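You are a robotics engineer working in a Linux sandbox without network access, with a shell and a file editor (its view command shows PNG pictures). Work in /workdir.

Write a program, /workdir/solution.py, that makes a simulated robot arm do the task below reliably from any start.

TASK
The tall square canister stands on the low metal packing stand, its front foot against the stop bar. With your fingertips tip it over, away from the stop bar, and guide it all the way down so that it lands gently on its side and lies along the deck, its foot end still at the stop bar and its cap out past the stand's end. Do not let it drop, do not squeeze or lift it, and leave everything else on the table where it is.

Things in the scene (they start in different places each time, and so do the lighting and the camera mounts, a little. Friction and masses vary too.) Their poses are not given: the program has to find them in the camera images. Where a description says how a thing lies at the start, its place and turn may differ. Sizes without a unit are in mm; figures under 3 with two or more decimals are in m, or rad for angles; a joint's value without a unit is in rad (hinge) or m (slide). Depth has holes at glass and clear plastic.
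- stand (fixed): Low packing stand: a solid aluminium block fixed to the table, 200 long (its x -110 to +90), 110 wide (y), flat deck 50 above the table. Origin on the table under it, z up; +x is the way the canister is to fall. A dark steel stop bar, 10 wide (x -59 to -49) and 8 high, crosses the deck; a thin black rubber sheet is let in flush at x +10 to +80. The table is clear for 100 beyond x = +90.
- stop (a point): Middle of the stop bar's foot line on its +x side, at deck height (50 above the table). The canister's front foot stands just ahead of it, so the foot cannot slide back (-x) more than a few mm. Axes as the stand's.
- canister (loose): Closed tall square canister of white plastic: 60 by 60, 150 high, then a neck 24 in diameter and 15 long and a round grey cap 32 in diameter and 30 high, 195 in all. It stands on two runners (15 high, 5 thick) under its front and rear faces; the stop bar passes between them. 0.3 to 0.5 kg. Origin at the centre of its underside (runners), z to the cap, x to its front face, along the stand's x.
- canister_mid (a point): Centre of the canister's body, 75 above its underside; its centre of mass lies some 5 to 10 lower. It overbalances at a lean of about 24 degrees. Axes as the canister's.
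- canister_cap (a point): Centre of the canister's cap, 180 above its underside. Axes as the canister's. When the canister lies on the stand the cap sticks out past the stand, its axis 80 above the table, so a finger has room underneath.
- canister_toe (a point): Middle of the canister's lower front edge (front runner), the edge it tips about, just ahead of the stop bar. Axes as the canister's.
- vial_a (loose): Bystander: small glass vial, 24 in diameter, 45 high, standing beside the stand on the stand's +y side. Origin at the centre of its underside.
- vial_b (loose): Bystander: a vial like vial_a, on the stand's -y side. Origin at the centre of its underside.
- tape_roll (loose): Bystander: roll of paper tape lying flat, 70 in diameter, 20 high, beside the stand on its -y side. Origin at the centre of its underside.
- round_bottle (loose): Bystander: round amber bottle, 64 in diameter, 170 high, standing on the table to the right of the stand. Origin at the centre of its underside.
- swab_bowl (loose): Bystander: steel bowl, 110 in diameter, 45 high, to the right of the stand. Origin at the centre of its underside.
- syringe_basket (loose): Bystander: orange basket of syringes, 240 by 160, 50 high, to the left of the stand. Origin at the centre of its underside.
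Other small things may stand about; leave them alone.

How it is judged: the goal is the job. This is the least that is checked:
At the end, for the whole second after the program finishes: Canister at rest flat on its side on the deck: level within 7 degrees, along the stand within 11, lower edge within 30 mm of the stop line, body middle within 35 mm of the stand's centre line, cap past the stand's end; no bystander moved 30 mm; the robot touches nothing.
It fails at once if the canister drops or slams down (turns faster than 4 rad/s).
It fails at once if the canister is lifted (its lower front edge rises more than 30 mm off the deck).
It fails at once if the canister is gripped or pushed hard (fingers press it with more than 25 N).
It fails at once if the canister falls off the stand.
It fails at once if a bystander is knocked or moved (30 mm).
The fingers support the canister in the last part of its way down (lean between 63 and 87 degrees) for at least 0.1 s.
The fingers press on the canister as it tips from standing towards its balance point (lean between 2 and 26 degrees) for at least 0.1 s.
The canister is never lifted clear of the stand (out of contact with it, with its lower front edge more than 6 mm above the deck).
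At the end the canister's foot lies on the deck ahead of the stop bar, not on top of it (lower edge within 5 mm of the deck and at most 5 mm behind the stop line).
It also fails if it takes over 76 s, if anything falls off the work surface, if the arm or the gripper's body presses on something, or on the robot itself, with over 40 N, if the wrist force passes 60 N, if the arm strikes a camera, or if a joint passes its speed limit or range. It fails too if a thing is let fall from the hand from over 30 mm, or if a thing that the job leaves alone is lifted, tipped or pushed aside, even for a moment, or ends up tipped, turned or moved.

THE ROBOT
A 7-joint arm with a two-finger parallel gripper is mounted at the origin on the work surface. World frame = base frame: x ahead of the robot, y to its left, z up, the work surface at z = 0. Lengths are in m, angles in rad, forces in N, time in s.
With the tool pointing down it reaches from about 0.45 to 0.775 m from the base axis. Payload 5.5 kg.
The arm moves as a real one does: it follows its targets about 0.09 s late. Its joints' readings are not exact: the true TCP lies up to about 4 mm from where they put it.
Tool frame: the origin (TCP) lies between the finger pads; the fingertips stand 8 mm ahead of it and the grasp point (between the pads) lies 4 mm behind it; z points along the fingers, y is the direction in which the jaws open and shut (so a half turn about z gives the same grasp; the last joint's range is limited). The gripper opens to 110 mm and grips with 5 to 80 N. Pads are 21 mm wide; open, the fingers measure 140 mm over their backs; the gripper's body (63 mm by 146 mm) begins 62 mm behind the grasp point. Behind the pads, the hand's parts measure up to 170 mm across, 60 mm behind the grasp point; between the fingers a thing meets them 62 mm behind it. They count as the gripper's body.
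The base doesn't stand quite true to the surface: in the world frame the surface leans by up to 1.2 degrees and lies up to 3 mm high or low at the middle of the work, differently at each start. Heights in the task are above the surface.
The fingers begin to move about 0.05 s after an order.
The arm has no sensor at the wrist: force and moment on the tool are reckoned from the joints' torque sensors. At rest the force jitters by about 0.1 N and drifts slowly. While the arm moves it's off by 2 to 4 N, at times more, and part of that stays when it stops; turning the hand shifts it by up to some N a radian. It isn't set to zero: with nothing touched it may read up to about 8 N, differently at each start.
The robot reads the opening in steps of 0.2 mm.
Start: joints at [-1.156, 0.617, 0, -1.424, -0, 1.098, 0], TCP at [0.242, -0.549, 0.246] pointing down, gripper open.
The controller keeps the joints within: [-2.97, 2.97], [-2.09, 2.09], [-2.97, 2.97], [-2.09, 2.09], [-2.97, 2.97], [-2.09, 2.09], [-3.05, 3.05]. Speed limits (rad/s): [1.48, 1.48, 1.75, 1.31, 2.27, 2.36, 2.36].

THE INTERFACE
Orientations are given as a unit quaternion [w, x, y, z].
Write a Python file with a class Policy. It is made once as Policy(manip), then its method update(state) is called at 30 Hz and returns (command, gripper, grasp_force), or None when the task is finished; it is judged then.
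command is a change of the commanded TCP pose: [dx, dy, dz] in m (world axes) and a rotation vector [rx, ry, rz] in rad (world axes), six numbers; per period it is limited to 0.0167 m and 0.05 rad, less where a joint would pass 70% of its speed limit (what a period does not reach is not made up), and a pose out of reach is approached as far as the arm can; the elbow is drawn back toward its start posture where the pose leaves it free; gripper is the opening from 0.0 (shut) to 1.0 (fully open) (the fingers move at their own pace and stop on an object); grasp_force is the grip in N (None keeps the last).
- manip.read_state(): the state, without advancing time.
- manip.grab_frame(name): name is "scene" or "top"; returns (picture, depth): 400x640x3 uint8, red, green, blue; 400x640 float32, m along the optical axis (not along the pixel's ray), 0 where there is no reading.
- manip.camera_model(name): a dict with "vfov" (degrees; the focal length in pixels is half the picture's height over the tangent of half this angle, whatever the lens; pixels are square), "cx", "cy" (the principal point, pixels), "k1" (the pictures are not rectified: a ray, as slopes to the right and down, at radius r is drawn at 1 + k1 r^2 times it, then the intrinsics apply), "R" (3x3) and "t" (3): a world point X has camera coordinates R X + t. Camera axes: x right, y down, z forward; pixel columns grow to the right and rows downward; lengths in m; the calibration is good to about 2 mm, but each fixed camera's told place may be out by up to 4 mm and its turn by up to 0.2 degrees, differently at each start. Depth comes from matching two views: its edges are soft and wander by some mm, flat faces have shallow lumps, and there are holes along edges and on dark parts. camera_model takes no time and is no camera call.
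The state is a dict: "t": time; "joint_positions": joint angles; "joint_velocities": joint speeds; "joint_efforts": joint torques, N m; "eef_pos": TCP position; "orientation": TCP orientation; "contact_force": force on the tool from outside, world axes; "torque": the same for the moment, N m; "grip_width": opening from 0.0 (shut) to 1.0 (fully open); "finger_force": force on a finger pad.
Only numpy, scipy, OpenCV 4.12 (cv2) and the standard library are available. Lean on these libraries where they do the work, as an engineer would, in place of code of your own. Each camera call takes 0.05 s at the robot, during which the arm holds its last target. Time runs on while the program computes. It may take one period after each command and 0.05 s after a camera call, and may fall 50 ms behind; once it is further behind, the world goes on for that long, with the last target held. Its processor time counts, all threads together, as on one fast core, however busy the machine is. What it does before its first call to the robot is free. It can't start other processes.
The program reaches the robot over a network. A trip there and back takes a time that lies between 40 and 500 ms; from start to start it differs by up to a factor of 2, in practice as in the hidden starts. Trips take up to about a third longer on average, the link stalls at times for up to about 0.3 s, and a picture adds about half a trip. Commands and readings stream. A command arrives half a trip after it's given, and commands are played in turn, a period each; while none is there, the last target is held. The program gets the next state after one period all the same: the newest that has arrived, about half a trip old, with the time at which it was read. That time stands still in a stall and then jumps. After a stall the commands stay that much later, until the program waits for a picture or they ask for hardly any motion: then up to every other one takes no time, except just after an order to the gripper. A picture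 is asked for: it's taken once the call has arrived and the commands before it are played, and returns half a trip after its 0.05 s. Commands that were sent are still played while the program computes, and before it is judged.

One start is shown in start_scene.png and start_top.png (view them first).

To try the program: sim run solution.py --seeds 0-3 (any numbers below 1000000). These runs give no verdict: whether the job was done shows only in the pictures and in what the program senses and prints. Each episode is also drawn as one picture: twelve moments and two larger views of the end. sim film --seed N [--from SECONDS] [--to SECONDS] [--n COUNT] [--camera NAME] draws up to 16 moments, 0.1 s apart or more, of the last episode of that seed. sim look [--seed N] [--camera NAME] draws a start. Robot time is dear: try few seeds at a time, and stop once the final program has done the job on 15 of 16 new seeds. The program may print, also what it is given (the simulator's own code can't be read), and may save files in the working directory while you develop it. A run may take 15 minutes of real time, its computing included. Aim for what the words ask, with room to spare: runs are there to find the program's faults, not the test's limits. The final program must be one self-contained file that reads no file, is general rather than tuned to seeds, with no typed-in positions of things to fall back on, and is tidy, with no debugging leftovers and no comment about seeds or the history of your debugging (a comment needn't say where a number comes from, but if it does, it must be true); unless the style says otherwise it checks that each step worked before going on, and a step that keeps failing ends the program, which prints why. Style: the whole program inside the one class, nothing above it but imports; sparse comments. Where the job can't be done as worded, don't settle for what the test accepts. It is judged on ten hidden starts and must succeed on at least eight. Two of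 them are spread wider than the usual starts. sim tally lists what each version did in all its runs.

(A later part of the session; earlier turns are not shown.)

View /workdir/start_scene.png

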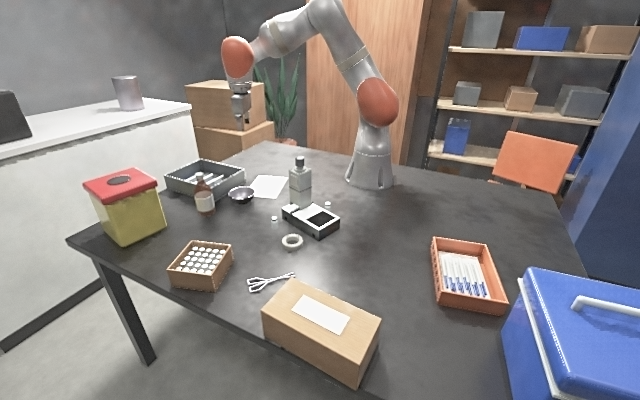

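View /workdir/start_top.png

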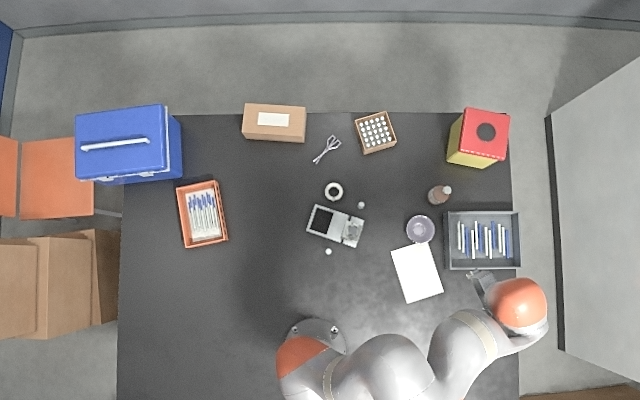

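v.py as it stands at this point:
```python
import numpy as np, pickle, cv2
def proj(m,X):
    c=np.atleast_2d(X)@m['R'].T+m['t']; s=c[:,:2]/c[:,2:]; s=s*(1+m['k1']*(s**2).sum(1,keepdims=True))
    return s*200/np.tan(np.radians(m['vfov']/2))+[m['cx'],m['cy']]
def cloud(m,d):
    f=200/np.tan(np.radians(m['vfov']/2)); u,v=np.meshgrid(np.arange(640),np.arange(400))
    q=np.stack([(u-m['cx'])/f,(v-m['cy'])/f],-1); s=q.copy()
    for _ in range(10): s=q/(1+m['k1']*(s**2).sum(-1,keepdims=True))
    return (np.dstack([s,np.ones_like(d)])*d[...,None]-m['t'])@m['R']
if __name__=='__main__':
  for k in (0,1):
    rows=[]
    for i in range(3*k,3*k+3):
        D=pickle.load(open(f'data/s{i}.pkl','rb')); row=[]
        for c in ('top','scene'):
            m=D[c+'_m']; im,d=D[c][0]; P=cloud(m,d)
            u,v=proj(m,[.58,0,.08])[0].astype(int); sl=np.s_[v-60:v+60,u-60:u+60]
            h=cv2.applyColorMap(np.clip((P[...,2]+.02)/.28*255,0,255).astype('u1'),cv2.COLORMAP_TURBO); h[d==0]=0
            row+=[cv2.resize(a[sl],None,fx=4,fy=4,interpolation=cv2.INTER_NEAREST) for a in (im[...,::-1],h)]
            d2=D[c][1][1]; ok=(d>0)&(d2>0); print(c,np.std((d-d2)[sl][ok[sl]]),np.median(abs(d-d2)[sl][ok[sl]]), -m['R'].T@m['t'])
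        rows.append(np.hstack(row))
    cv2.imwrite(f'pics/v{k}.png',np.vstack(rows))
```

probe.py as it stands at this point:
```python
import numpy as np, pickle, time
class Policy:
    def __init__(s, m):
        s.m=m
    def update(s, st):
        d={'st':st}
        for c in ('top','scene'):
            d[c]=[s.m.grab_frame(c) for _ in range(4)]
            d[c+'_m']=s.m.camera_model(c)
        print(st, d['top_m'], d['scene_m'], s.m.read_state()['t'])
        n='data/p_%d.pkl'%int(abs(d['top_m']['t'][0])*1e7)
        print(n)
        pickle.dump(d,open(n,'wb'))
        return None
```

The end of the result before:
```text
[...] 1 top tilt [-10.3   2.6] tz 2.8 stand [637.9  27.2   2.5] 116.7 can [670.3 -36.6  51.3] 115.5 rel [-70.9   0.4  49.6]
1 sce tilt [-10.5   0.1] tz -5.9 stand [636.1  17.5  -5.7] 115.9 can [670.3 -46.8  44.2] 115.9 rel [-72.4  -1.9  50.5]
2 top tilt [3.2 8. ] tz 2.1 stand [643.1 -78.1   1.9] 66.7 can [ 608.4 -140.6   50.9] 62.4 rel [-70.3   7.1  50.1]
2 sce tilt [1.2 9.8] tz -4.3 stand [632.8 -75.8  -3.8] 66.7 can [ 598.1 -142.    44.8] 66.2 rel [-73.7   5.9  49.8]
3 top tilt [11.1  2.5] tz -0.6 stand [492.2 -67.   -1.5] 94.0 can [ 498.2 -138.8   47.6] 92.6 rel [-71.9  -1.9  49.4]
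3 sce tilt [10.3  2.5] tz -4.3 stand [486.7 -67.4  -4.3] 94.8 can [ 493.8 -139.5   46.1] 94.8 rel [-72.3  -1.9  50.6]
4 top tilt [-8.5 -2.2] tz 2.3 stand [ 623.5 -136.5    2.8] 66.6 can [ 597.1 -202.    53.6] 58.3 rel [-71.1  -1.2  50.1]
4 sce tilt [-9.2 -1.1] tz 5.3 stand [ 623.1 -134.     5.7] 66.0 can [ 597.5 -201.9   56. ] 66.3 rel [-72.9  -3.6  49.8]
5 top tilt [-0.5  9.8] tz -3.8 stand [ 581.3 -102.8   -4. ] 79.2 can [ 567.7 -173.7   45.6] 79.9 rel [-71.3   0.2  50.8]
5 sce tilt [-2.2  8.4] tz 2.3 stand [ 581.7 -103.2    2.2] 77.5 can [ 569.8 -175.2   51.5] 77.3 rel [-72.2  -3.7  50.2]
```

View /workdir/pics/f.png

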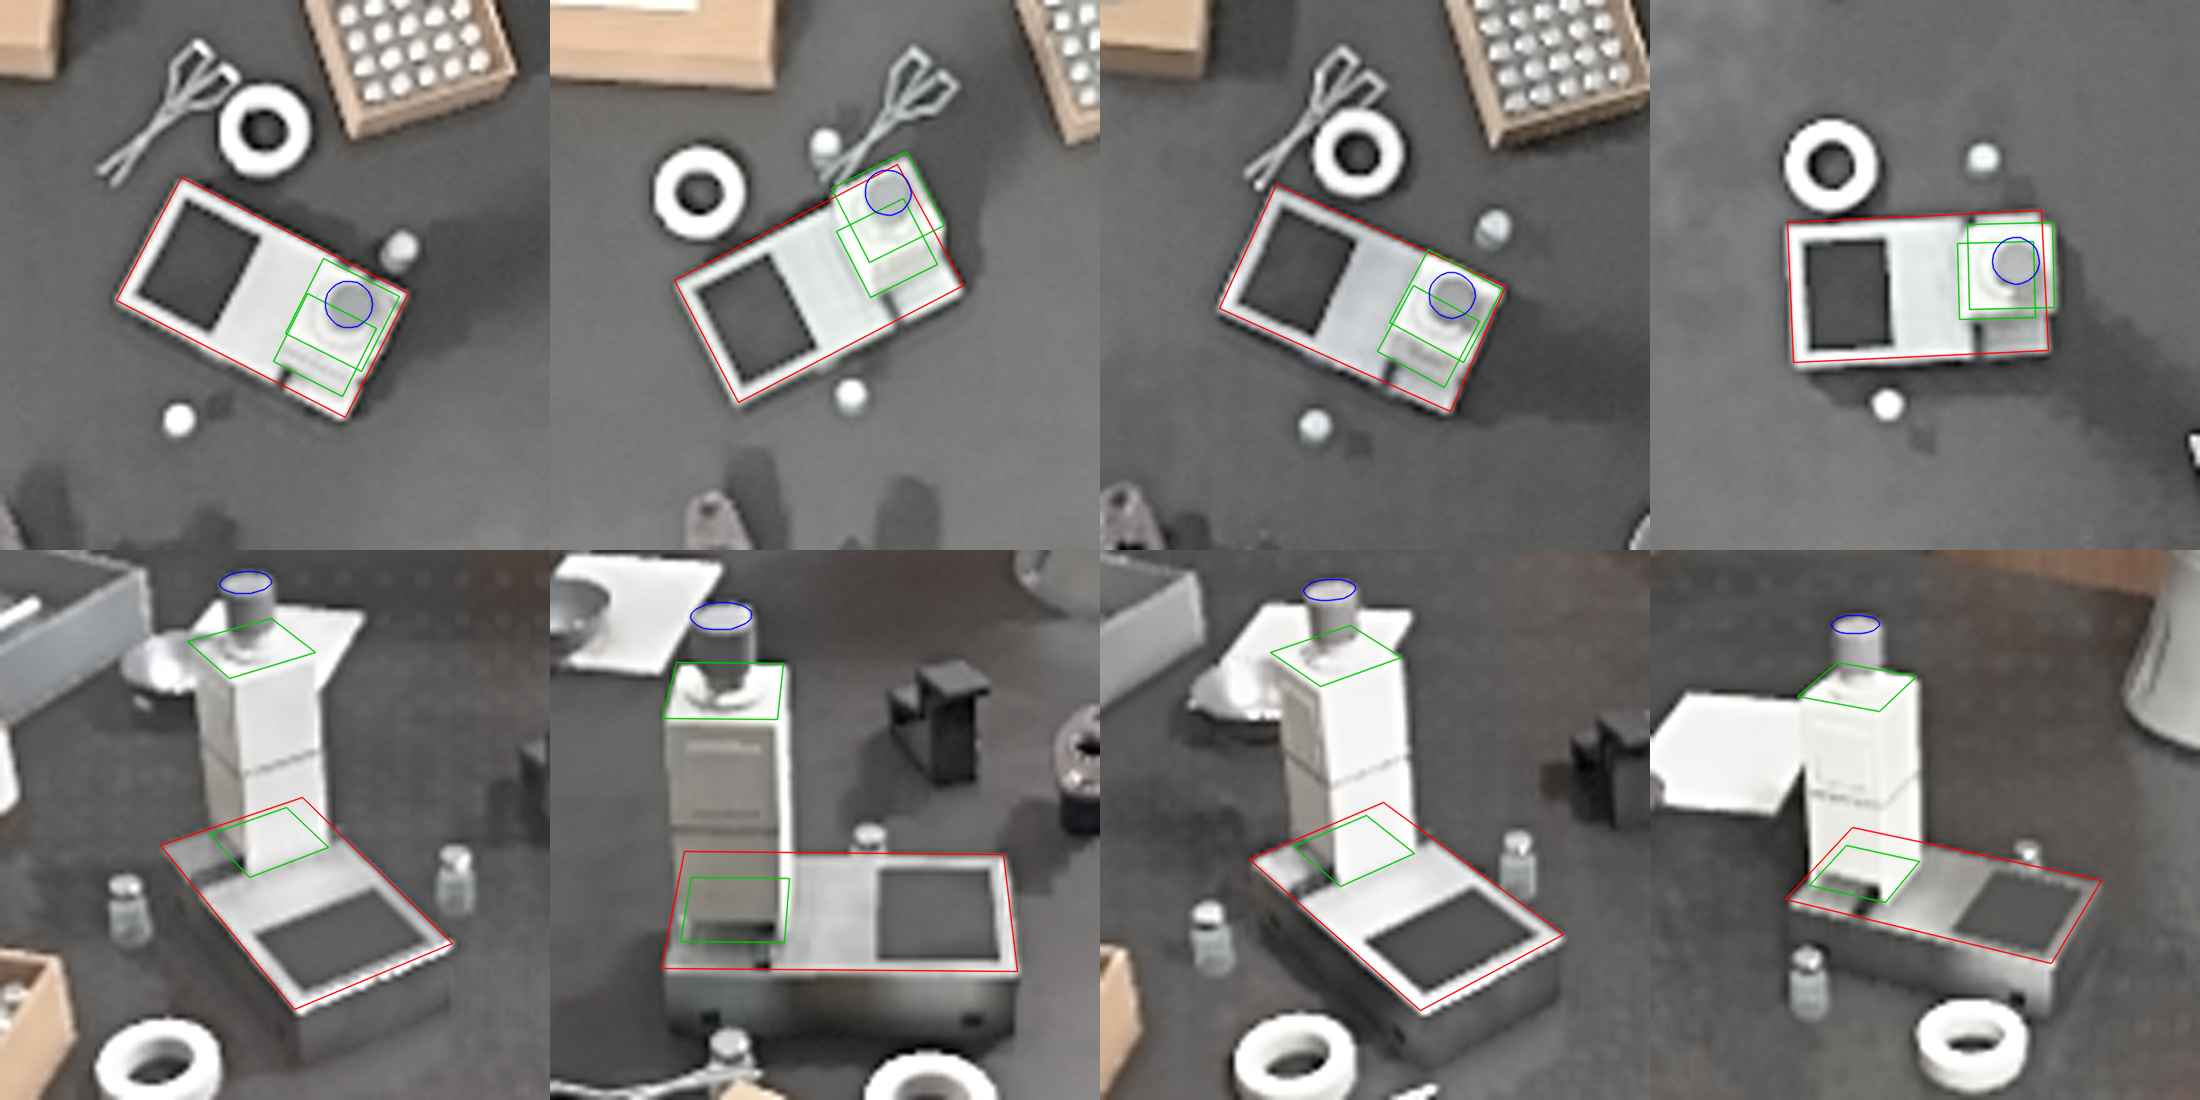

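```bash
cd /workdir; cat > solution.py <<'E'
import itertools

import cv2
import numpy as np
from scipy import ndimage
from scipy.interpolate import PchipInterpolator
from scipy.optimize import least_squares
from scipy.spatial.transform import Rotation, Slerp


class Policy:
    """Cages the cap loosely: the rear finger tips the canister, the front finger lowers it.

    Poses are 4x4 matrices. The toe frame has the stand's axes and lies on the tipping edge.
    """

    PERIOD = 1 / 30
    CAMERAS = ("top", "scene")
    STROKE = 0.110
    DECK = 0.050
    SHOULDER = np.array([0.0, 0.0, 0.36])
    UPPER_ARM, FOREARM, WRIST_TO_TCP = 0.42, 0.40, 0.276
    CAP_RIM = np.array([-0.014, 0.0, 0.195])
    RIM_BEHIND_TCP = 0.010
    ENTRY_GAP, CAGE_GAP, WIDE_GAP = 0.070, 0.039, 0.100

    class Failure(Exception):
        pass

    def __init__(self, manip):
        self.manip = manip
        self.models = {name: manip.camera_model(name) for name in self.CAMERAS}
        self.rays = {name: self.pixel_rays(model) for name, model in self.models.items()}
        self.gap = self.STROKE
        self.steps = self.run()

    def update(self, state):
        self.state = state
        try:
            return next(self.steps, None)
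        except self.Failure as failure:
            print("Giving up:", failure)
            return None

    def run(self):
        self.target = self.hand_pose()
        self.survey()
        self.swing, self.last_pitch = self.choose_posture()
        yield from self.approach()
        yield from self.tip()
        yield from self.lower()
        yield from self.withdraw()

    def approach(self):
        entry = self.cage_pose(0, 0, self.ENTRY_GAP, 0.019, self.swing)
        hover = self.pose([0, 0, 0.06]) @ entry
        raised = self.target.copy()
        raised[2, 3] = max(raised[2, 3], hover[2, 3] + 0.03)
        yield from self.move(raised, 0.2)
        yield from self.move(hover, 0.2, self.ENTRY_GAP)
        yield from self.settle()
        self.note('hover')
        yield from self.move(entry, 0.04)
        yield from self.settle()
        self.note('entry')

    def tip(self):
        yield from self.follow([
            (0.0, 0, 0, self.ENTRY_GAP, 0.019),
            (1.5, 0, 0, 0.046, 0.007),
            (4.5, 10, 10, self.CAGE_GAP, 0.005),
            (10.0, 40, 38, self.CAGE_GAP, 0)])
        yield from self.settle()
        self.note('tipped')

    def lower(self):
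        yield from self.follow([
            (0.0, 40, 38, self.CAGE_GAP, 0),
            (3.0, 45, 42, self.WIDE_GAP, 0),
            (8.5, 84, self.last_pitch, self.WIDE_GAP, 0),
            (13.0, 95, self.last_pitch, self.WIDE_GAP, 0)])
        yield from self.settle()
        self.note('down')

    def withdraw(self):
        yield from self.move(self.target @ self.pose([0, 0, -0.065]), 0.05)
        yield from self.move(self.pose([0, 0, 0.08]) @ self.target, 0.1)
        yield from self.settle()
        self.note('end')

    # Geometry

    @staticmethod
    def pose(position=(0, 0, 0), rotvec=(0, 0, 0)):
        matrix = np.eye(4)
        matrix[:3, :3] = Rotation.from_rotvec(rotvec).as_matrix()
        matrix[:3, 3] = position
        return matrix

    @staticmethod
    def local(points, pose):
        return (points - pose[:3, 3]) @ pose[:3, :3]

    @staticmethod
    def box(points, low, high):
        """Signed distance to an axis-aligned box."""
        excess = np.maximum(np.subtract(low, points), np.subtract(points, high))
        return np.linalg.norm(np.maximum(excess, 0), axis=1) + np.minimum(excess.max(axis=1), 0)

    def cylinder(self, points, radius, bottom, top):
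        radial = np.c_[np.hypot(points[:, 0], points[:, 1]), points[:, 2]]
        return self.box(radial, [-radius, bottom], [radius, top])

    def stand_distance(self, points):
        return self.box(points, [-0.110, -0.055, -self.DECK], [0.090, 0.055, self.DECK])

    def canister_distance(self, points):
        points = points + [0.030, 0, 0]
        return np.minimum.reduce([self.box(points, [-0.030, -0.030, 0], [0.030, 0.030, 0.150]),
                                  self.cylinder(points, 0.012, 0.150, 0.165),
                                  self.cylinder(points, 0.016, 0.165, 0.195)])

    def hand_clearance(self, points):
        return min(self.box(points, [-0.016, -0.070, -0.066], [0.016, 0.070, 0.008]).min(),
                   self.box(points, [-0.035, -0.085, -0.140], [0.035, 0.085, -0.060]).min(),
                   self.cylinder(points, 0.075, -0.350, -0.140).min())

    # Perception

    @staticmethod
    def pixel_rays(model):
        focal = 200 / np.tan(np.radians(model["vfov"]) / 2)
        intrinsics = np.array([[focal, 0, model["cx"]], [0, focal, model["cy"]], [0, 0, 1]])
        pixels = np.dstack(np.meshgrid(np.arange(640.0), np.arange(400.0))).reshape(-1, 1, 2)
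        slopes = cv2.undistortPoints(pixels, intrinsics, np.array([model["k1"], 0, 0, 0]))
        return np.dstack([slopes.reshape(400, 640, 2), np.ones((400, 640))])

    def scan(self, name, frames):
        """World point of each pixel, averaged over some frames; NaN where depth is missing."""
        depths = np.array([self.manip.grab_frame(name)[1] for _ in range(frames)])
        count = (depths > 0).sum(axis=0)
        depth = np.where(count > frames / 2, depths.sum(axis=0) / np.maximum(count, 1), np.nan)
        model = self.models[name]
        return (self.rays[name] * depth[..., None] - model["t"]) @ np.asarray(model["R"])

    def fit(self, points, distance, guess, free):
        """Refines a shape's pose along the free axes (0-2 shift, 3-5 turn) of the guess."""
        def placed(values):
            change = np.zeros(6)
            change[free] = values
            return guess @ self.pose(change[:3], 10 * change[3:])

        if len(points) < 60:
            raise self.Failure("too few depth points on a thing that should be in view")
        result = least_squares(lambda values: distance(self.local(points, placed(values))),
                               np.zeros(len(free)), loss="soft_l1", f_scale=0.002,
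                               x_scale=0.01, max_nfev=40)
        if np.median(np.abs(result.fun)) > 0.004:
            raise self.Failure("the depth points do not match the expected shape")
        return placed(result.x)

    def find_table(self, points):
        radius = np.hypot(points[:, 0], points[:, 1])
        points = points[(np.abs(points[:, 2]) < 0.025) & (radius > 0.35) & (radius < 0.85)][::7]
        design = np.c_[points[:, :2], np.ones(len(points))]
        slope_x, slope_y, height = least_squares(lambda plane: design @ plane - points[:, 2],
                                                 np.zeros(3), loss="cauchy", f_scale=0.002).x
        return self.pose([0, 0, height], [slope_y, -slope_x, 0])

    def spot_stand(self, cloud, table):
        """Rough stand pose on the table: the cap-high thing with the best deck under it."""
        cloud = self.local(cloud, table)
        height = cloud[..., 2]
        labels, count = ndimage.label(height > 0.175)
        best, best_score = None, 300
        for label in range(1, count + 1):
            blob = cloud[labels == label]
            if len(blob) < 60 or not 0.22 < np.percentile(blob[:, 2], 97) < 0.27:
                continue
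            centre = np.append(np.median(blob[:, :2], axis=0), 0)
            near = cloud[np.linalg.norm(cloud - centre, axis=2) < 0.2]
            votes = (np.abs(near[:, 2] - self.DECK) < 0.01) - 1.0 * (near[:, 2] < 0.03)
            for yaw in np.radians(np.arange(0, 360, 3)):
                stand = self.pose(centre, [0, 0, yaw]) @ self.pose([0.072, 0, 0])
                x, y, _ = self.local(near, stand).T
                score = votes[(np.abs(x + 0.010) < 0.100) & (np.abs(y) < 0.055)].sum()
                if score > best_score:
                    best, best_score = stand, score
        if best is None:
            raise self.Failure("no upright canister on a stand is in view")
        return best

    def fit_stand_and_toe(self, points, stand):
        points = points[np.linalg.norm(points - stand[:3, 3], axis=1) < 0.32]
        toe = stand @ self.pose([-0.042, 0, self.DECK])
        for margin in (0.022, 0.012):
            on_stand = self.local(points, stand)
            is_canister = self.canister_distance(self.local(points, toe)) < margin
            is_stand = ((self.stand_distance(on_stand) < margin) & ~is_canister
                        & (on_stand[:, 2] > 0.025))
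            stand = self.fit(points[is_stand], self.stand_distance, stand, [0, 1, 2, 5])
            toe[:3, :3] = stand[:3, :3]
            toe = self.fit(points[is_canister & (on_stand[:, 2] > 0.075)],
                           self.canister_distance, toe, [0, 1, 2])
        return stand, toe

    def survey(self):
        self.stands, self.toes, obstacles = {}, {}, []
        for name in self.CAMERAS:
            cloud = self.scan(name, 3)
            points = cloud[np.isfinite(cloud[..., 2])]
            table = self.find_table(points)
            if name == "top":
                rough = self.spot_stand(cloud, table)
            stand, toe = self.fit_stand_and_toe(points, table @ rough)
            self.stands[name], self.toes[name] = stand, toe
            x, y, z = self.local(points, stand).T
            obstacles.append(points[(x > 0.11) & (x < 0.6) & (np.abs(y) < 0.3)
                                    & (z > 0.015) & (z < 0.4)][::3])
        self.obstacles = np.vstack(obstacles + [self.SHOULDER])
        toes = np.array(list(self.toes.values()))
        self.toe = self.pose(toes[:, :3, 3].mean(axis=0),
                             Rotation.from_matrix(toes[:, :3, :3]).mean().as_rotvec())

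    # Planning

    def cage_pose(self, lean, pitch, gap, slack, swing):
        """Hand pose with the front pad `slack` ahead of the cap's rim; angles in degrees.

        Swinging the hand about the jaw axis keeps the contact force in the plane of the fall.
        """
        lean, pitch, swing = np.radians([lean, pitch, swing])
        rim = Rotation.from_rotvec([0, lean, 0]).apply(self.CAP_RIM)
        pointing_down = self.pose(rotvec=np.array([1, 1, 0]) * np.pi / np.sqrt(2))
        return (self.toe @ self.pose(rim, [0, pitch, 0]) @ self.pose(rotvec=[swing, 0, 0])
                @ pointing_down @ self.pose([0, slack - gap / 2, self.RIM_BEHIND_TCP]))

    def strain(self, hand):
        """How far a hand pose eats into the margins of reach, wrist bend and clearance."""
        to_wrist = hand[:3, 3] - self.WRIST_TO_TCP * hand[:3, 2] - self.SHOULDER
        reach = np.linalg.norm(to_wrist)
        along = to_wrist / reach
        cosine = (reach**2 + self.FOREARM**2 - self.UPPER_ARM**2) / (2 * reach * self.FOREARM)
        axis = np.cross([0, 0, 1], along)
        droop = np.arccos(min(cosine, 1)) * axis / np.linalg.norm(axis)
        bend = np.arccos(Rotation.from_rotvec(droop).apply(along) @ hand[:3, 2])
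        return max(0, (reach - 0.77) / 0.04, (0.46 - reach) / 0.04, (bend - 1.8) / 0.25,
                   (0.035 - self.hand_clearance(self.local(self.obstacles, hand))) / 0.03)

    def choose_posture(self):
        """The swing and final pitch of the hand that leave the arm most at ease."""
        options = []
        for swing, pitch in itertools.product(range(-40, 41, 5), (68, 62, 56, 50)):
            landed = self.cage_pose(95, pitch, self.WIDE_GAP, 0, swing)
            hands = [self.pose([0, 0, 0.06]) @ self.cage_pose(0, 0, self.CAGE_GAP, 0, swing),
                     self.cage_pose(45, 42, self.WIDE_GAP, 0, swing),
                     landed, landed @ self.pose([0, 0, -0.065])]
            strain = max(self.strain(hand) for hand in hands)
            options.append((strain + (swing / 60)**2 + ((68 - pitch) / 30)**2, strain, swing, pitch))
        feasible = [option for option in options if option[1] < 1]
        if not feasible:
            raise self.Failure("no hand posture reaches the whole way down with enough clearance")
        print(min(feasible))
        return min(feasible)[2:]

    # Motion

    def hand_pose(self):
        rotation = Rotation.from_quat(np.roll(self.state["orientation"], -1))
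        return self.pose(self.state["eef_pos"], rotation.as_rotvec())

    @staticmethod
    def difference(goal, start):
        turn = Rotation.from_matrix(goal[:3, :3] @ start[:3, :3].T).as_rotvec()
        return np.r_[goal[:3, 3] - start[:3, 3], turn]

    def command(self, target, gap):
        change = self.difference(target, self.target)
        self.target, self.gap = target, gap
        return change, float(gap / self.STROKE), 10.0

    def move(self, goal, speed, gap=None):
        start = self.target
        change = self.difference(goal, start)
        duration = max(np.linalg.norm(change[:3]) / speed, np.linalg.norm(change[3:]) / 0.5, 0.5)
        turn = Slerp([0, 1], Rotation.from_matrix([start[:3, :3], goal[:3, :3]]))
        for phase in np.linspace(0, np.pi, int(duration / self.PERIOD) + 1)[1:]:
            share = (1 - np.cos(phase)) / 2
            target = self.pose(start[:3, 3] + share * change[:3], turn(share).as_rotvec())
            yield self.command(target, gap or self.gap)

    def follow(self, keys):
        """Moves through rows of (time, lean, pitch, gap, slack), from rest to rest."""
        keys = np.array(keys, float)
        times = np.r_[-1, keys[:, 0], keys[-1, 0] + 1]
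        path = PchipInterpolator(times, np.pad(keys[:, 1:], ((1, 1), (0, 0)), mode="edge"))
        for lean, pitch, gap, slack in path(np.arange(0, keys[-1, 0] + self.PERIOD, self.PERIOD)):
            self.lean = lean
            yield self.command(self.cage_pose(lean, pitch, gap, slack, self.swing), gap)

    def rest(self):
        """Holds until fresh readings show the arm standing still."""
        anchor, since = self.hand_pose(), self.state["t"]
        for _ in range(150):
            yield self.command(self.target, self.gap)
            if np.abs(self.difference(self.hand_pose(), anchor)).max() > 0.0005:
                anchor, since = self.hand_pose(), self.state["t"]
            elif self.state["t"] - since > 0.5:
                return
        raise self.Failure("the arm does not come to rest")

    def settle(self):
        goal = self.target
        for _ in range(3):
            yield from self.rest()
            error = self.difference(goal, self.hand_pose())
            if np.linalg.norm(error[:3]) < 0.002 and np.linalg.norm(error[3:]) < 0.015:
                return
            print('err', error)
            self.target = self.hand_pose()
            yield from self.move(goal, 0.04)
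        raise self.Failure("the arm does not reach its target")
E
cat > mk.sh <<'E'
sed 's/^class Policy:/class Base:/' solution.py > dev.py; cat devtail.py >> dev.py
E
cat > devtail.py <<'E'

import pickle
class Policy(Base):
    lean=0
    def __init__(s,m):
        super().__init__(m); s.log=[]; s.D={}
    def note(s,k):
        s.D[k]=dict(hand=s.hand_pose(),target=s.target,gap=s.state['grip_width']*.11,**{c:(s.manip.grab_frame(c)[0],s.scan(c,2 if k=='hover' else 1).astype('f4')) for c in s.CAMERAS})
        print(k,s.state['t'],s.state['joint_positions'].round(2))
    def update(s,st):
        r=super().update(st); s.log.append((st,s.lean,s.gap))
        if r is None:
            n='data/r_%d.pkl'%int(abs(s.models['top']['t'][0])*1e7); print(n)
            pickle.dump(dict(s.D,log=s.log,toe=s.toe,toes=s.toes,stands=s.stands,models=s.models),open(n,'wb'))
        return r
E
sh mk.sh; time sim run dev.py --seeds 0-1; ls pics
```

```text
seed 0: ran (45.02 s, 0.37 s of it while the program computed)
  peaks (forces smoothed over 0.04 s; joint_speed as a share of its limit): {'wrist_N': 3.26, 'joint_speed': 0.35}
  printed:
    (0.21361111111111114, 0, -25, 62)
    hover 6.2 [-0.33  0.4   0.11 -1.69 -0.23  0.65  0.4 ]
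    entry 10.5917 [-0.24  0.47 -0.01 -1.75 -0.18  0.5   0.39]
    tipped 22.8917 [ 0.43  0.86 -0.39 -1.36 -0.55  1.04  0.8 ]
    down 37.95 [ 0.54  1.4  -0.47 -0.86 -0.56  1.41  0.79]
    end 42.3083 [ 0.6   1.27 -0.48 -0.81 -0.56  1.57  0.69]
    data/r_442924.pkl
seed 1: ran (44.94 s, 0.24 s of it while the program computed)
  peaks (forces smoothed over 0.04 s; joint_speed as a share of its limit): {'wrist_N': 2.96, 'joint_speed': 0.32}
  printed:
    (0.0, 0, 0, 68)
    hover 6.6667 [-0.17  0.77  0.2  -1.04 -0.14  1.36 -0.45]
    entry 10.875 [-0.1   0.82  0.08 -1.12 -0.06  1.23 -0.49]
    tipped 23.0083 [ 0.62  0.74 -0.36 -1.52 -0.53  0.92  0.22]
    down 37.85 [ 1.    1.24 -0.53 -1.43 -0.72  1.06  0.77]
    end 42.3083 [ 1.09  1.05 -0.53 -1.45 -0.71  1.22  0.67]
    data/r_227662.pkl
seed 0 drawn, picture: /workdir/pics/film_8_0.png
seed 1 drawn, picture: /workdir/pics/film_8_1.png
2 run
f.png
film_8_0.png
film_8_1.png
v0.png
v1.png

real	0m41.652s
user	0m0.031s
sys	0m0.008s
```

View /workdir/pics/film_8_0.png

View /workdir/pics/film_8_1.png

```bash
cd /workdir; cat > g.py <<'E'
from v import *
import sys
rows=[];pl=[]
for n in sys.argv[1:]:
    D=pickle.load(open(f'data/r_{n}.pkl','rb')); row=[]
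    for k in ('hover','entry','tipped','down','end'):
        u,v=proj(D['models']['scene'],(D['toe']@[.07,0,.13,1])[:3])[0].astype(int)-65
        row.append(cv2.resize(D[k]['scene'][0][v:v+130,u:u+130,::-1],None,fx=3,fy=3,interpolation=cv2.INTER_CUBIC))
    rows.append(np.hstack(row)); row=[]
    H=D['hover']['hand']
    for a,b,lo,hi in ((0,2,-.2,.03),(1,2,-.2,.03),(1,0,-.125,-.075),(1,0,-.05,.01)):
        im=np.full((390,390,3),255,'u1'); off=np.array([0,-.085 if b==2 else 0])
        px=lambda p:((p-off)*1800+195).astype(int)
        for g in np.arange(-.2,.2,.02):
            x,y=px(np.array([g,g])); c=(120,)*3 if abs(g)<1e-6 else (225,)*3; cv2.line(im,(x,0),(x,390),c); cv2.line(im,(0,y),(390,y),c)
        for c,col in (('top',(255,0,0)),('scene',(0,0,255))):
            L=(D['hover'][c][1].reshape(-1,3)-H[:3,3])@H[:3,:3]; L=L[(abs(L[:,:2]).max(1)<.1)&(L[:,2]>lo)&(L[:,2]<hi)]
            for p in px(L[:,[a,b]]): cv2.circle(im,tuple(map(int,p)),1,col,-1)
        row.append(im)
    im=np.full((390,390,3),255,'u1'); F=np.array([s['contact_force'] for s,*_ in D['log']]); F=(F-F[0])@D['toe'][:3,:3]; t=np.array([s['t'] for s,*_ in D['log']])
    for y,col in ((F[:,0],(0,0,255)),(F[:,1],(0,200,0)),(F[:,2],(255,0,0)),(np.array([s['finger_force'] for s,*_ in D['log']]),(0,0,0)),(np.array([l[1] for l in D['log']])/10,(200,0,200))):
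        cv2.polylines(im,[np.c_[t*7,250-y*25].astype('i4')],False,col)
    rows.append(np.hstack(row+[im]))
cv2.imwrite('pics/g.png',np.vstack(rows))
E
python3 g.py 442924 227662
```

View /workdir/pics/g.png

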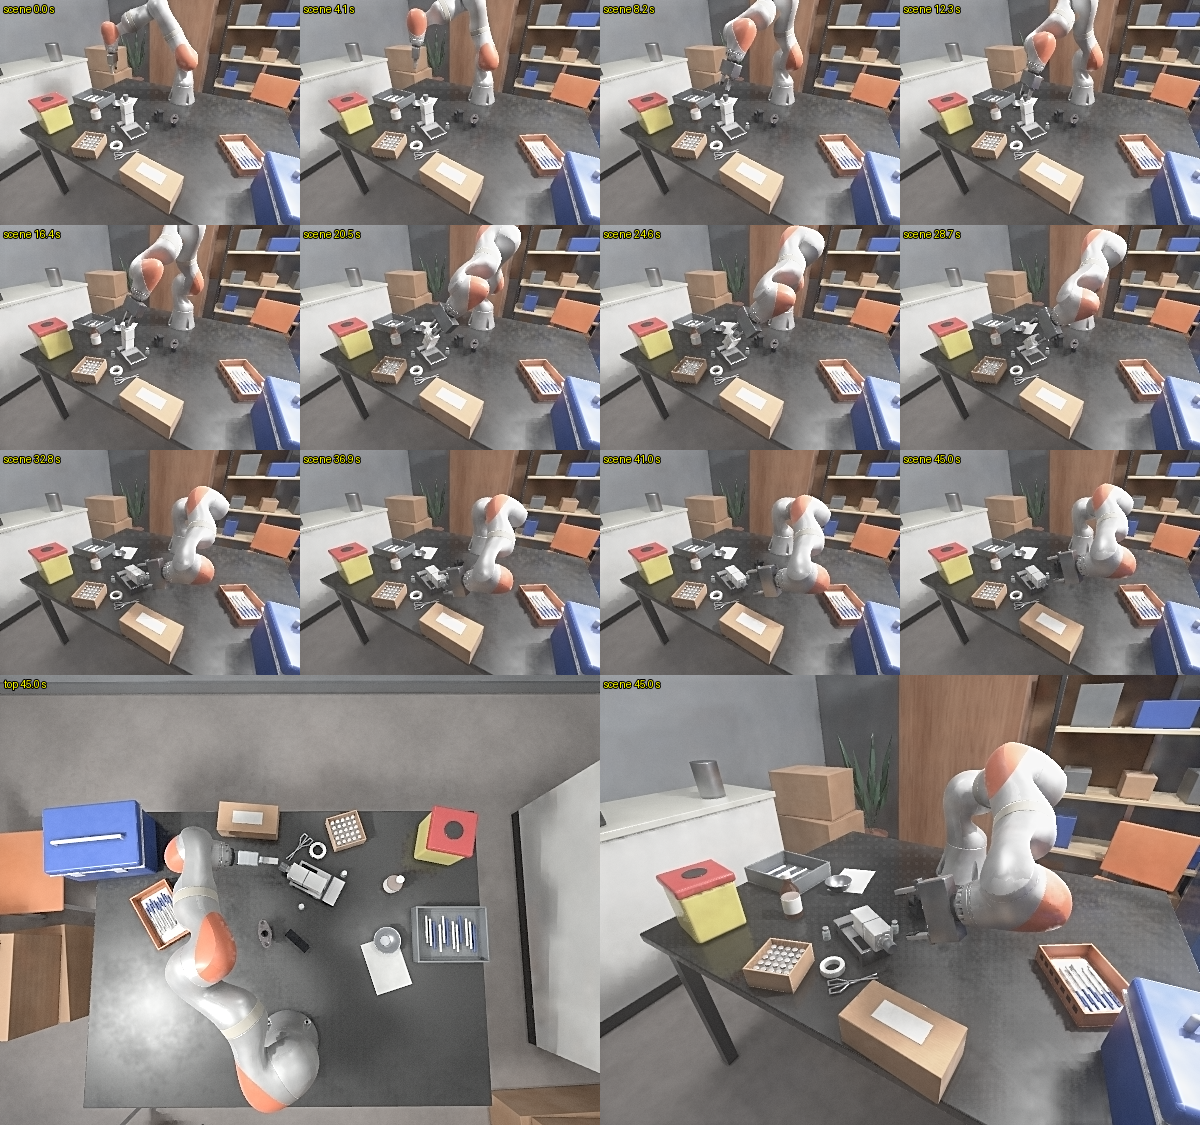

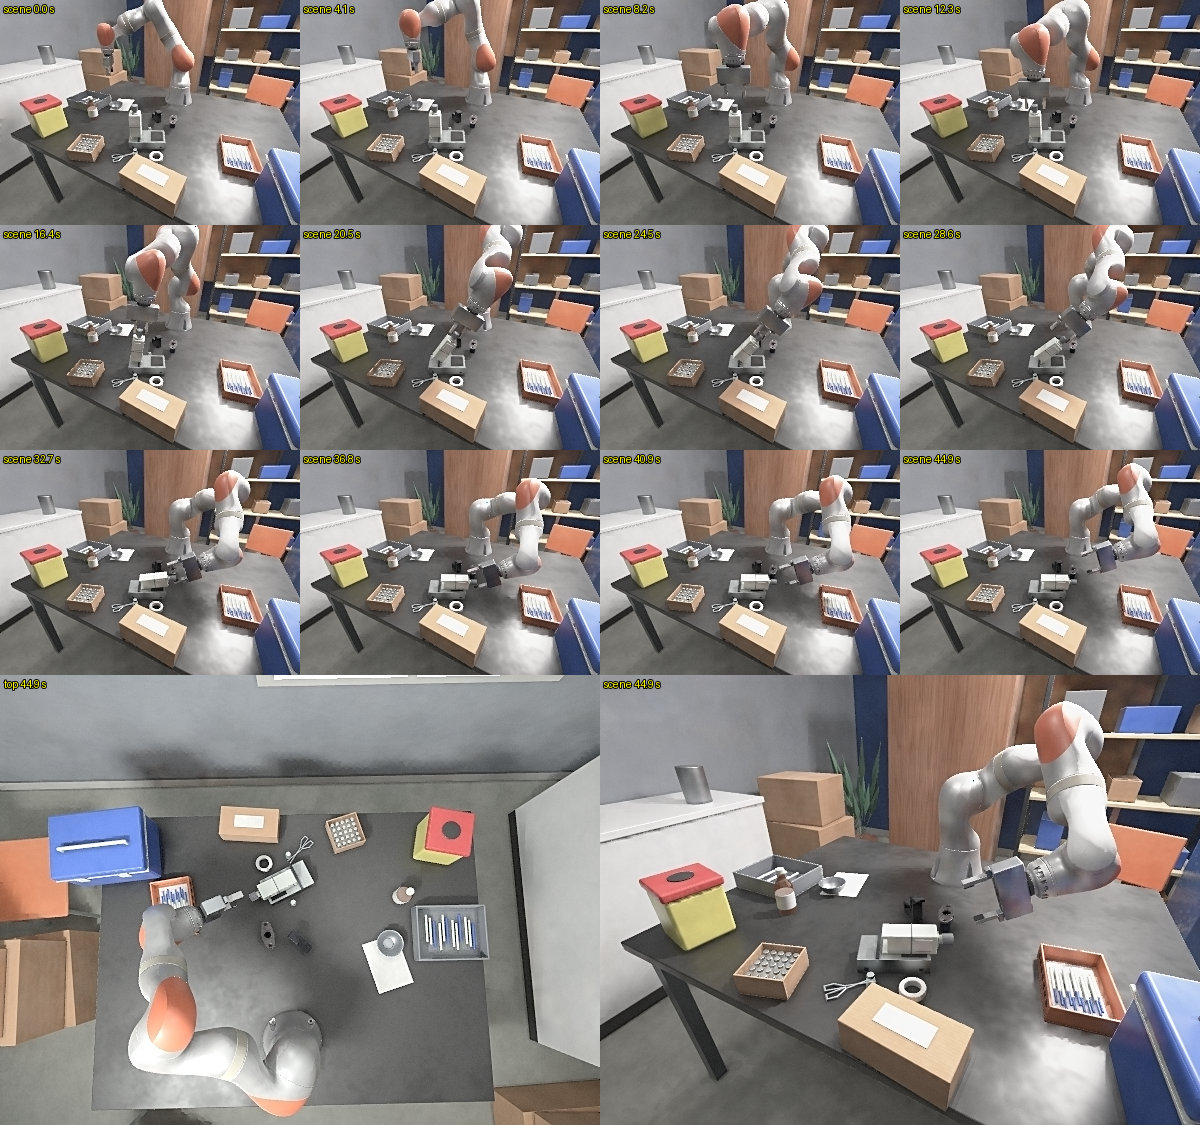

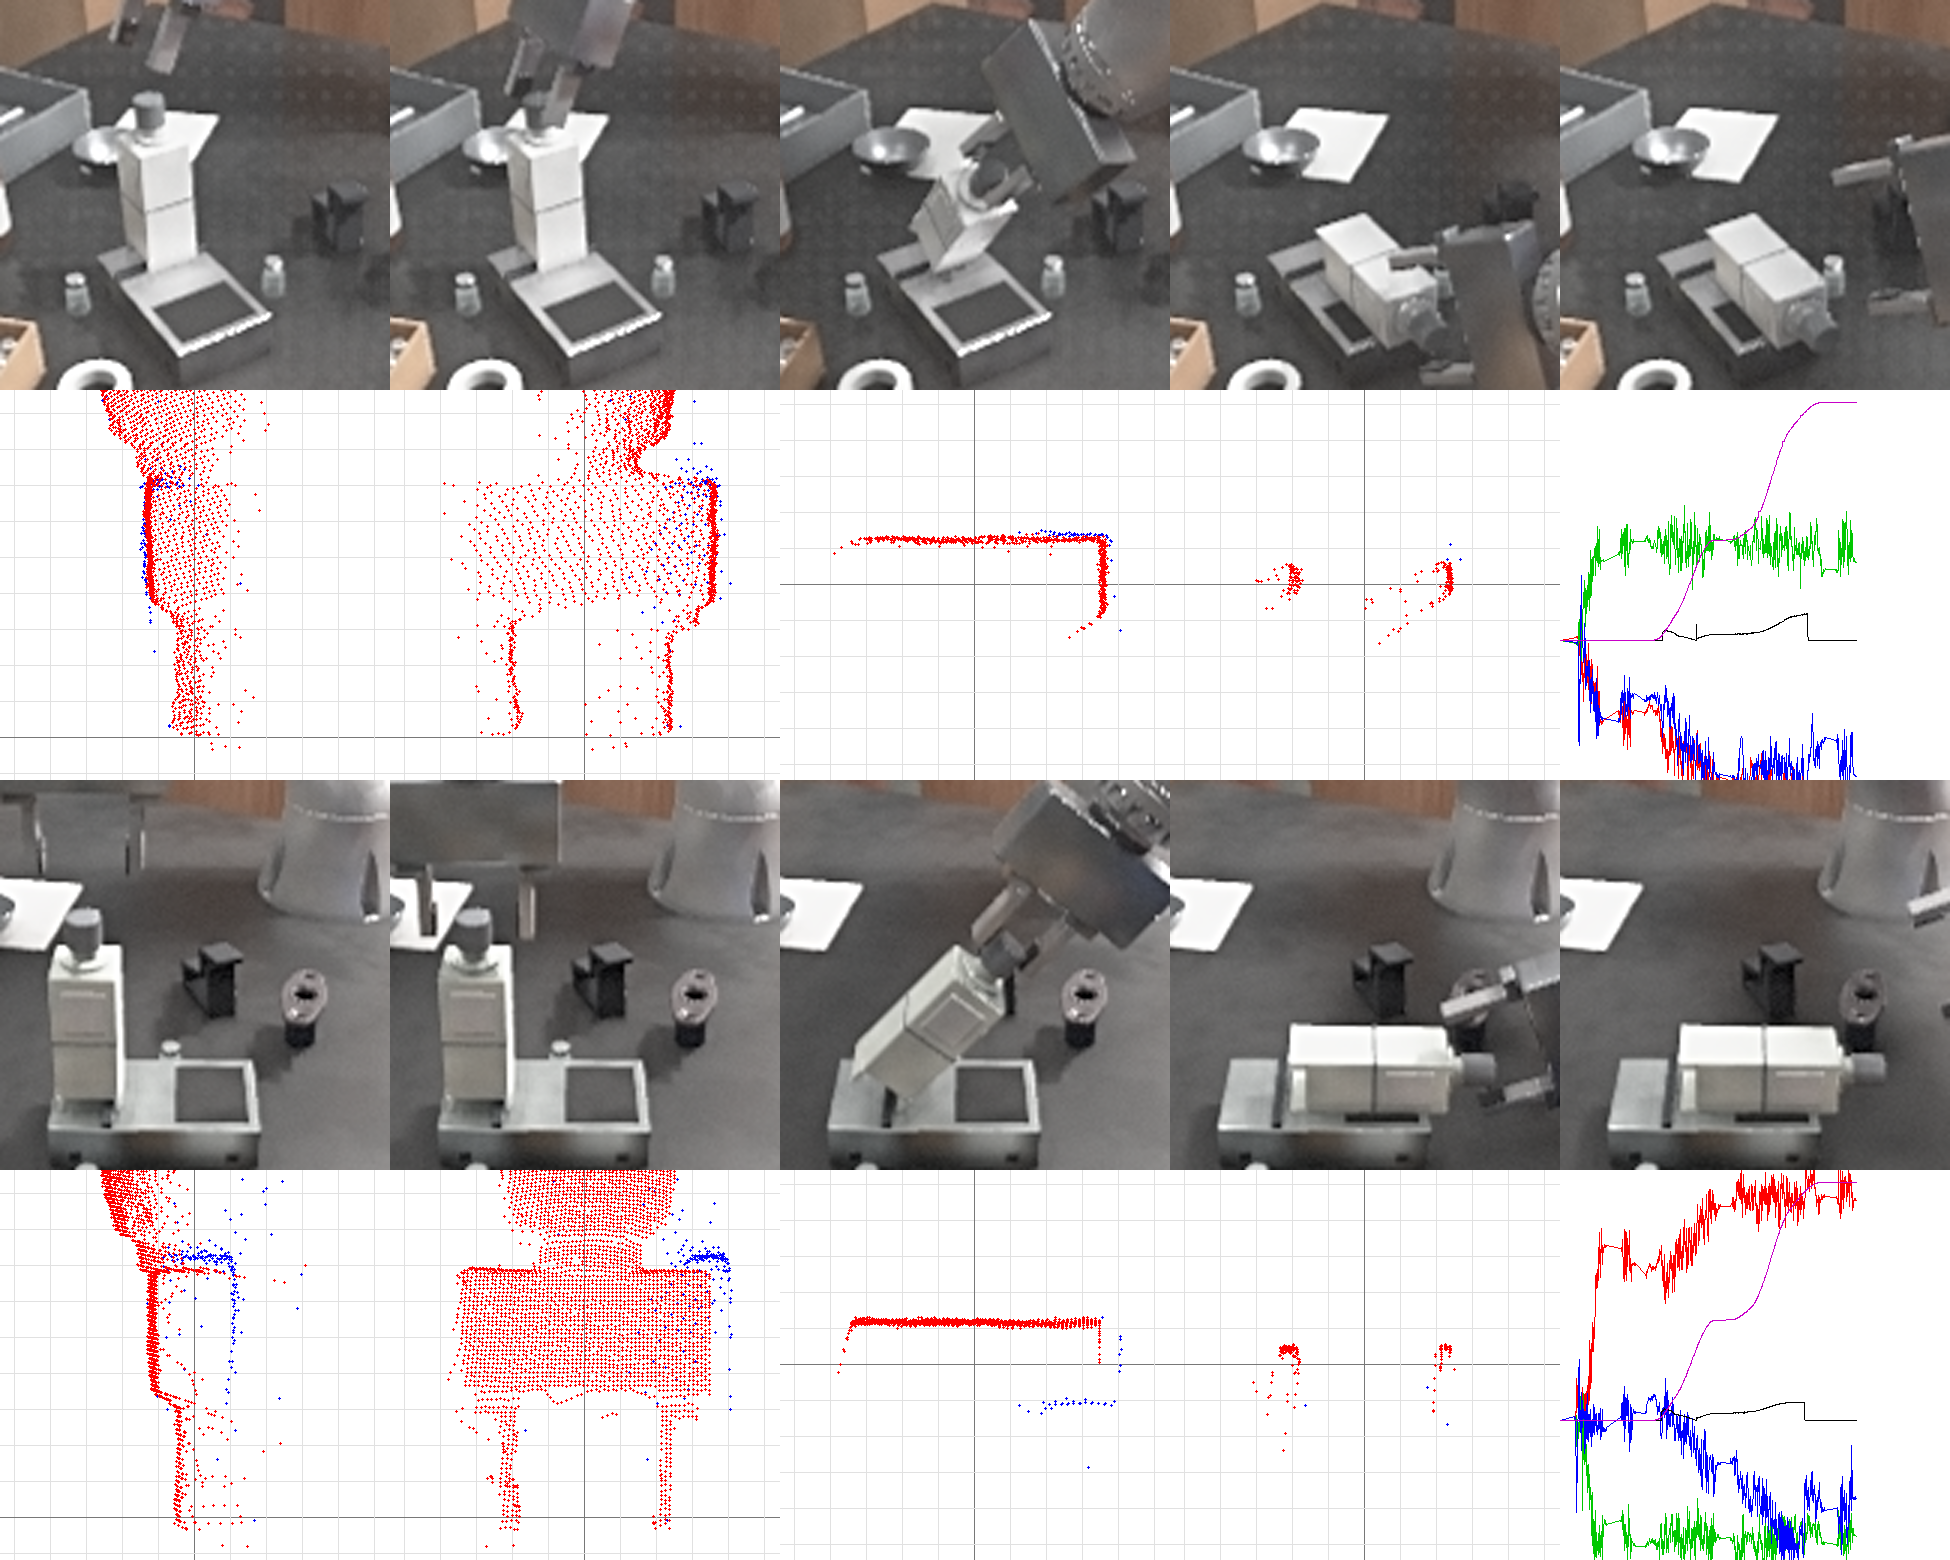

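```bash
cd /workdir; cat > h.py <<'E'
import numpy as np,pickle,sys
from solution import *
np.set_printoptions(precision=1,suppress=True,linewidth=170)
s=Policy.__new__(Policy); inv=np.linalg.inv
def sh(T): return T[:3,3]*1e3, np.degrees(Rotation.from_matrix(T[:3,:3]).as_rotvec())
for n in sys.argv[1:]:
    D=pickle.load(open(f'data/r_{n}.pkl','rb'))
    def pts(k,c): P=D[k][c][1].reshape(-1,3); return P[np.isfinite(P[:,2])].astype(float)
    hb=lambda p:s.box(p,[-.025,-.073,-.142],[.025,.073,-.070])
    print('scene toe - used',(D['toes']['scene']-D['toe'])[:3,3]*1e3)
    for k in ('hover','entry','tipped','down','end'):
        P=pts(k,'scene');H=D[k]['hand'];L=s.local(P,H)
        F=s.fit(P[(hb(L)<.012)&(L[:,2]<-.075)&((L[:,2]>-.135)|(abs(L[:,1])>.045))],hb,H,[0,1,2]); print(k,'hand seen - told',(F-H)[:3,3]*1e3, 'tool',sh(inv(H)@F)[0],D[k]['gap'])
    for c in s.CAMERAS:
      print(c,'start',*sh(inv(D['stands'][c])@D['toes'][c]))
      for k,a in (('tipped',40),('down',90),('end',90)):
        P=pts(k,c);T=D['toes'][c]@s.pose(rotvec=[0,np.radians(a),0]); S=D['stands'][c]
        for m in (.02,.01):
            L=s.local(P,T); T=s.fit(P[(s.canister_distance(L)<m)&(s.local(P,S)[:,2]>.068)&(L[:,2]<(.16 if k!='end' else .3))],s.canister_distance,T,[0,1,2,3,4] if a==90 else [1,4])
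        print(c,k,*sh(inv(S)@T@s.pose(rotvec=[0,-np.radians(a),0])))
    print([(round(l,0).item(),round(st['finger_force'],2)) for st,l,g in D['log'][::12] if l>0])
E
python3 h.py 442924 227662
```

```text
scene toe - used [-4.6 -2.5  1.8]
hover hand seen - told [-1.  -1.6  1.1] tool [-0.3 -1.9 -1.1] 0.07001773755656109
entry hand seen - told [-3.6 -1.9  4.6] tool [ 0.2 -3.3 -5.2] 0.07001773755656109
tipped hand seen - told [-3.7 -2.3  5.4] tool [ 1.2 -6.3 -2.7] 0.039022624434389135
down hand seen - told [-3.  -1.8  6. ] tool [ 1.6 -6.7 -1. ] 0.0998979185520362
end hand seen - told [-3.3 -1.2  5.8] tool [ 2.  -6.3 -1.5] 0.0998979185520362
top start [-41.2  11.3  50.7] [ 0. -0.  0.]
top tipped [-41.2  11.   50.7] [ 0.  -0.3  0. ]
top down [-40.9  11.3  50.7] [-0.   0.2  0.2]
top end [-41.4  12.5  50.5] [-0.   0.1 -1. ]
scene start [-43.1   9.5  50.5] [-0. -0. -0.]
scene tipped [-43.1  10.   50.5] [-0.   0.2 -0. ]
scene down [-41.6  10.4  48.2] [ 0.  -0.8 -0.1]
scene end [-42.3  11.   49.5] [ 0.   0.  -0.3]
[(0.0, 0.0), (1.0, 0.0), (2.0, 0.0), (3.0, 0.38), (5.0, 0.36), (7.0, 0.32), (9.0, 0.3), (10.0, 0.22), (12.0, 0.16), (14.0, 0.14), (17.0, 0.12), (20.0, 0.09), (23.0, 0.06), (26.0, 0.03), (29.0, 0.0), (31.0, 0.08), (34.0, 0.12), (36.0, 0.15), (38.0, 0.18), (39.0, 0.2), (40.0, 0.22), (40.0, 0.23), (40.0, 0.23), (40.0, 0.23), (40.0, 0.24), (41.0, 0.24), (41.0, 0.22), (42.0, 0.24), (43.0, 0.28), (44.0, 0.27), (45.0, 0.27), (46.0, 0.28), (48.0, 0.29), (50.0, 0.31), (53.0, 0.34), (56.0, 0.38), (60.0, 0.42), (63.0, 0.48), (67.0, 0.53), (71.0, 0.6), (74.0, 0.66), (77.0, 0.72), (80.0, 0.78), (82.0, 0.85), (84.0, 0.9), (85.0, 0.94), (87.0, 0.95), (88.0, 0.98), (90.0, 0.99), (91.0, 1.03), (92.0, 1.05), (93.0, 0.0), (94.0, 0.0), (94.0, 0.0), (95.0, 0.0), (95.0, 0.0), (95.0, 0.0), (95.0, 0.0), (95.0, 0.0), (95.0, 0.0), (95.0, 0.0), (95.0, 0.0), (95.0, 0.0), (95.0, 0.0), (95.0, 0.0)]
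scene toe - used [ 0.3 -4.9 -3.4]
hover hand seen - told [-0.1 -3.2 -4.8] tool [ 1.5 -2.9  4.8] 0.07001773755656109
entry hand seen - told [-0.6 -3.2 -4.2] tool [ 1.9 -2.7  4.2] 0.07001773755656109
tipped hand seen - told [-1.3 -2.1 -3.4] tool [2.  1.  3.5] 0.039022624434389135
down hand seen - told [-0.  -1.8 -3.1] tool [0.8 2.3 2.7] 0.0998979185520362
end hand seen - told [-1.6 -0.9 -2.6] tool [1.8 2.4 1.1] 0.0998979185520362
top start [-42.    0.5  49.2] [-0.  0. -0.]
top tipped [-42.   -1.4  49.2] [-0.   1.2 -0. ]
top down [-40.7  -1.8  51.5] [ 0.   0.9 -0.6]
top end [-41.7  -3.2  50.6] [ 0.   0.9 -0. ]
scene start [-42.7  -1.9  50.3] [0. 0. 0.]
scene tipped [-42.7  -1.9  50.3] [0.  1.6 0. ]
scene down [-38.7  -2.6  50. ] [-0.   0.1  0.2]
scene end [-41.   -1.9  49.6] [ 0.   0.  -0.1]
[(0.0, 0.0), (1.0, 0.0), (2.0, 0.4), (4.0, 0.42), (5.0, 0.4), (7.0, 0.34), (9.0, 0.23), (11.0, 0.21), (13.0, 0.18), (15.0, 0.15), (18.0, 0.12), (20.0, 0.09), (23.0, 0.05), (26.0, 0.01), (29.0, 0.07), (32.0, 0.12), (34.0, 0.15), (36.0, 0.19), (38.0, 0.23), (39.0, 0.25), (40.0, 0.27), (40.0, 0.28), (40.0, 0.27), (40.0, 0.27), (40.0, 0.29), (41.0, 0.3), (41.0, 0.29), (42.0, 0.3), (43.0, 0.31), (44.0, 0.32), (45.0, 0.35), (46.0, 0.35), (48.0, 0.36), (51.0, 0.39), (54.0, 0.42), (57.0, 0.46), (60.0, 0.5), (64.0, 0.54), (68.0, 0.57), (71.0, 0.6), (75.0, 0.63), (78.0, 0.66), (80.0, 0.68), (83.0, 0.69), (84.0, 0.7), (86.0, 0.7), (87.0, 0.7), (88.0, 0.7), (90.0, 0.71), (91.0, 0.7), (92.0, 0.0), (93.0, 0.0), (94.0, 0.0), (94.0, 0.0), (95.0, 0.0), (95.0, 0.0), (95.0, 0.0), (95.0, 0.0), (95.0, 0.0), (95.0, 0.0), (95.0, 0.0), (95.0, 0.0), (95.0, 0.0), (95.0, 0.0)]
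```

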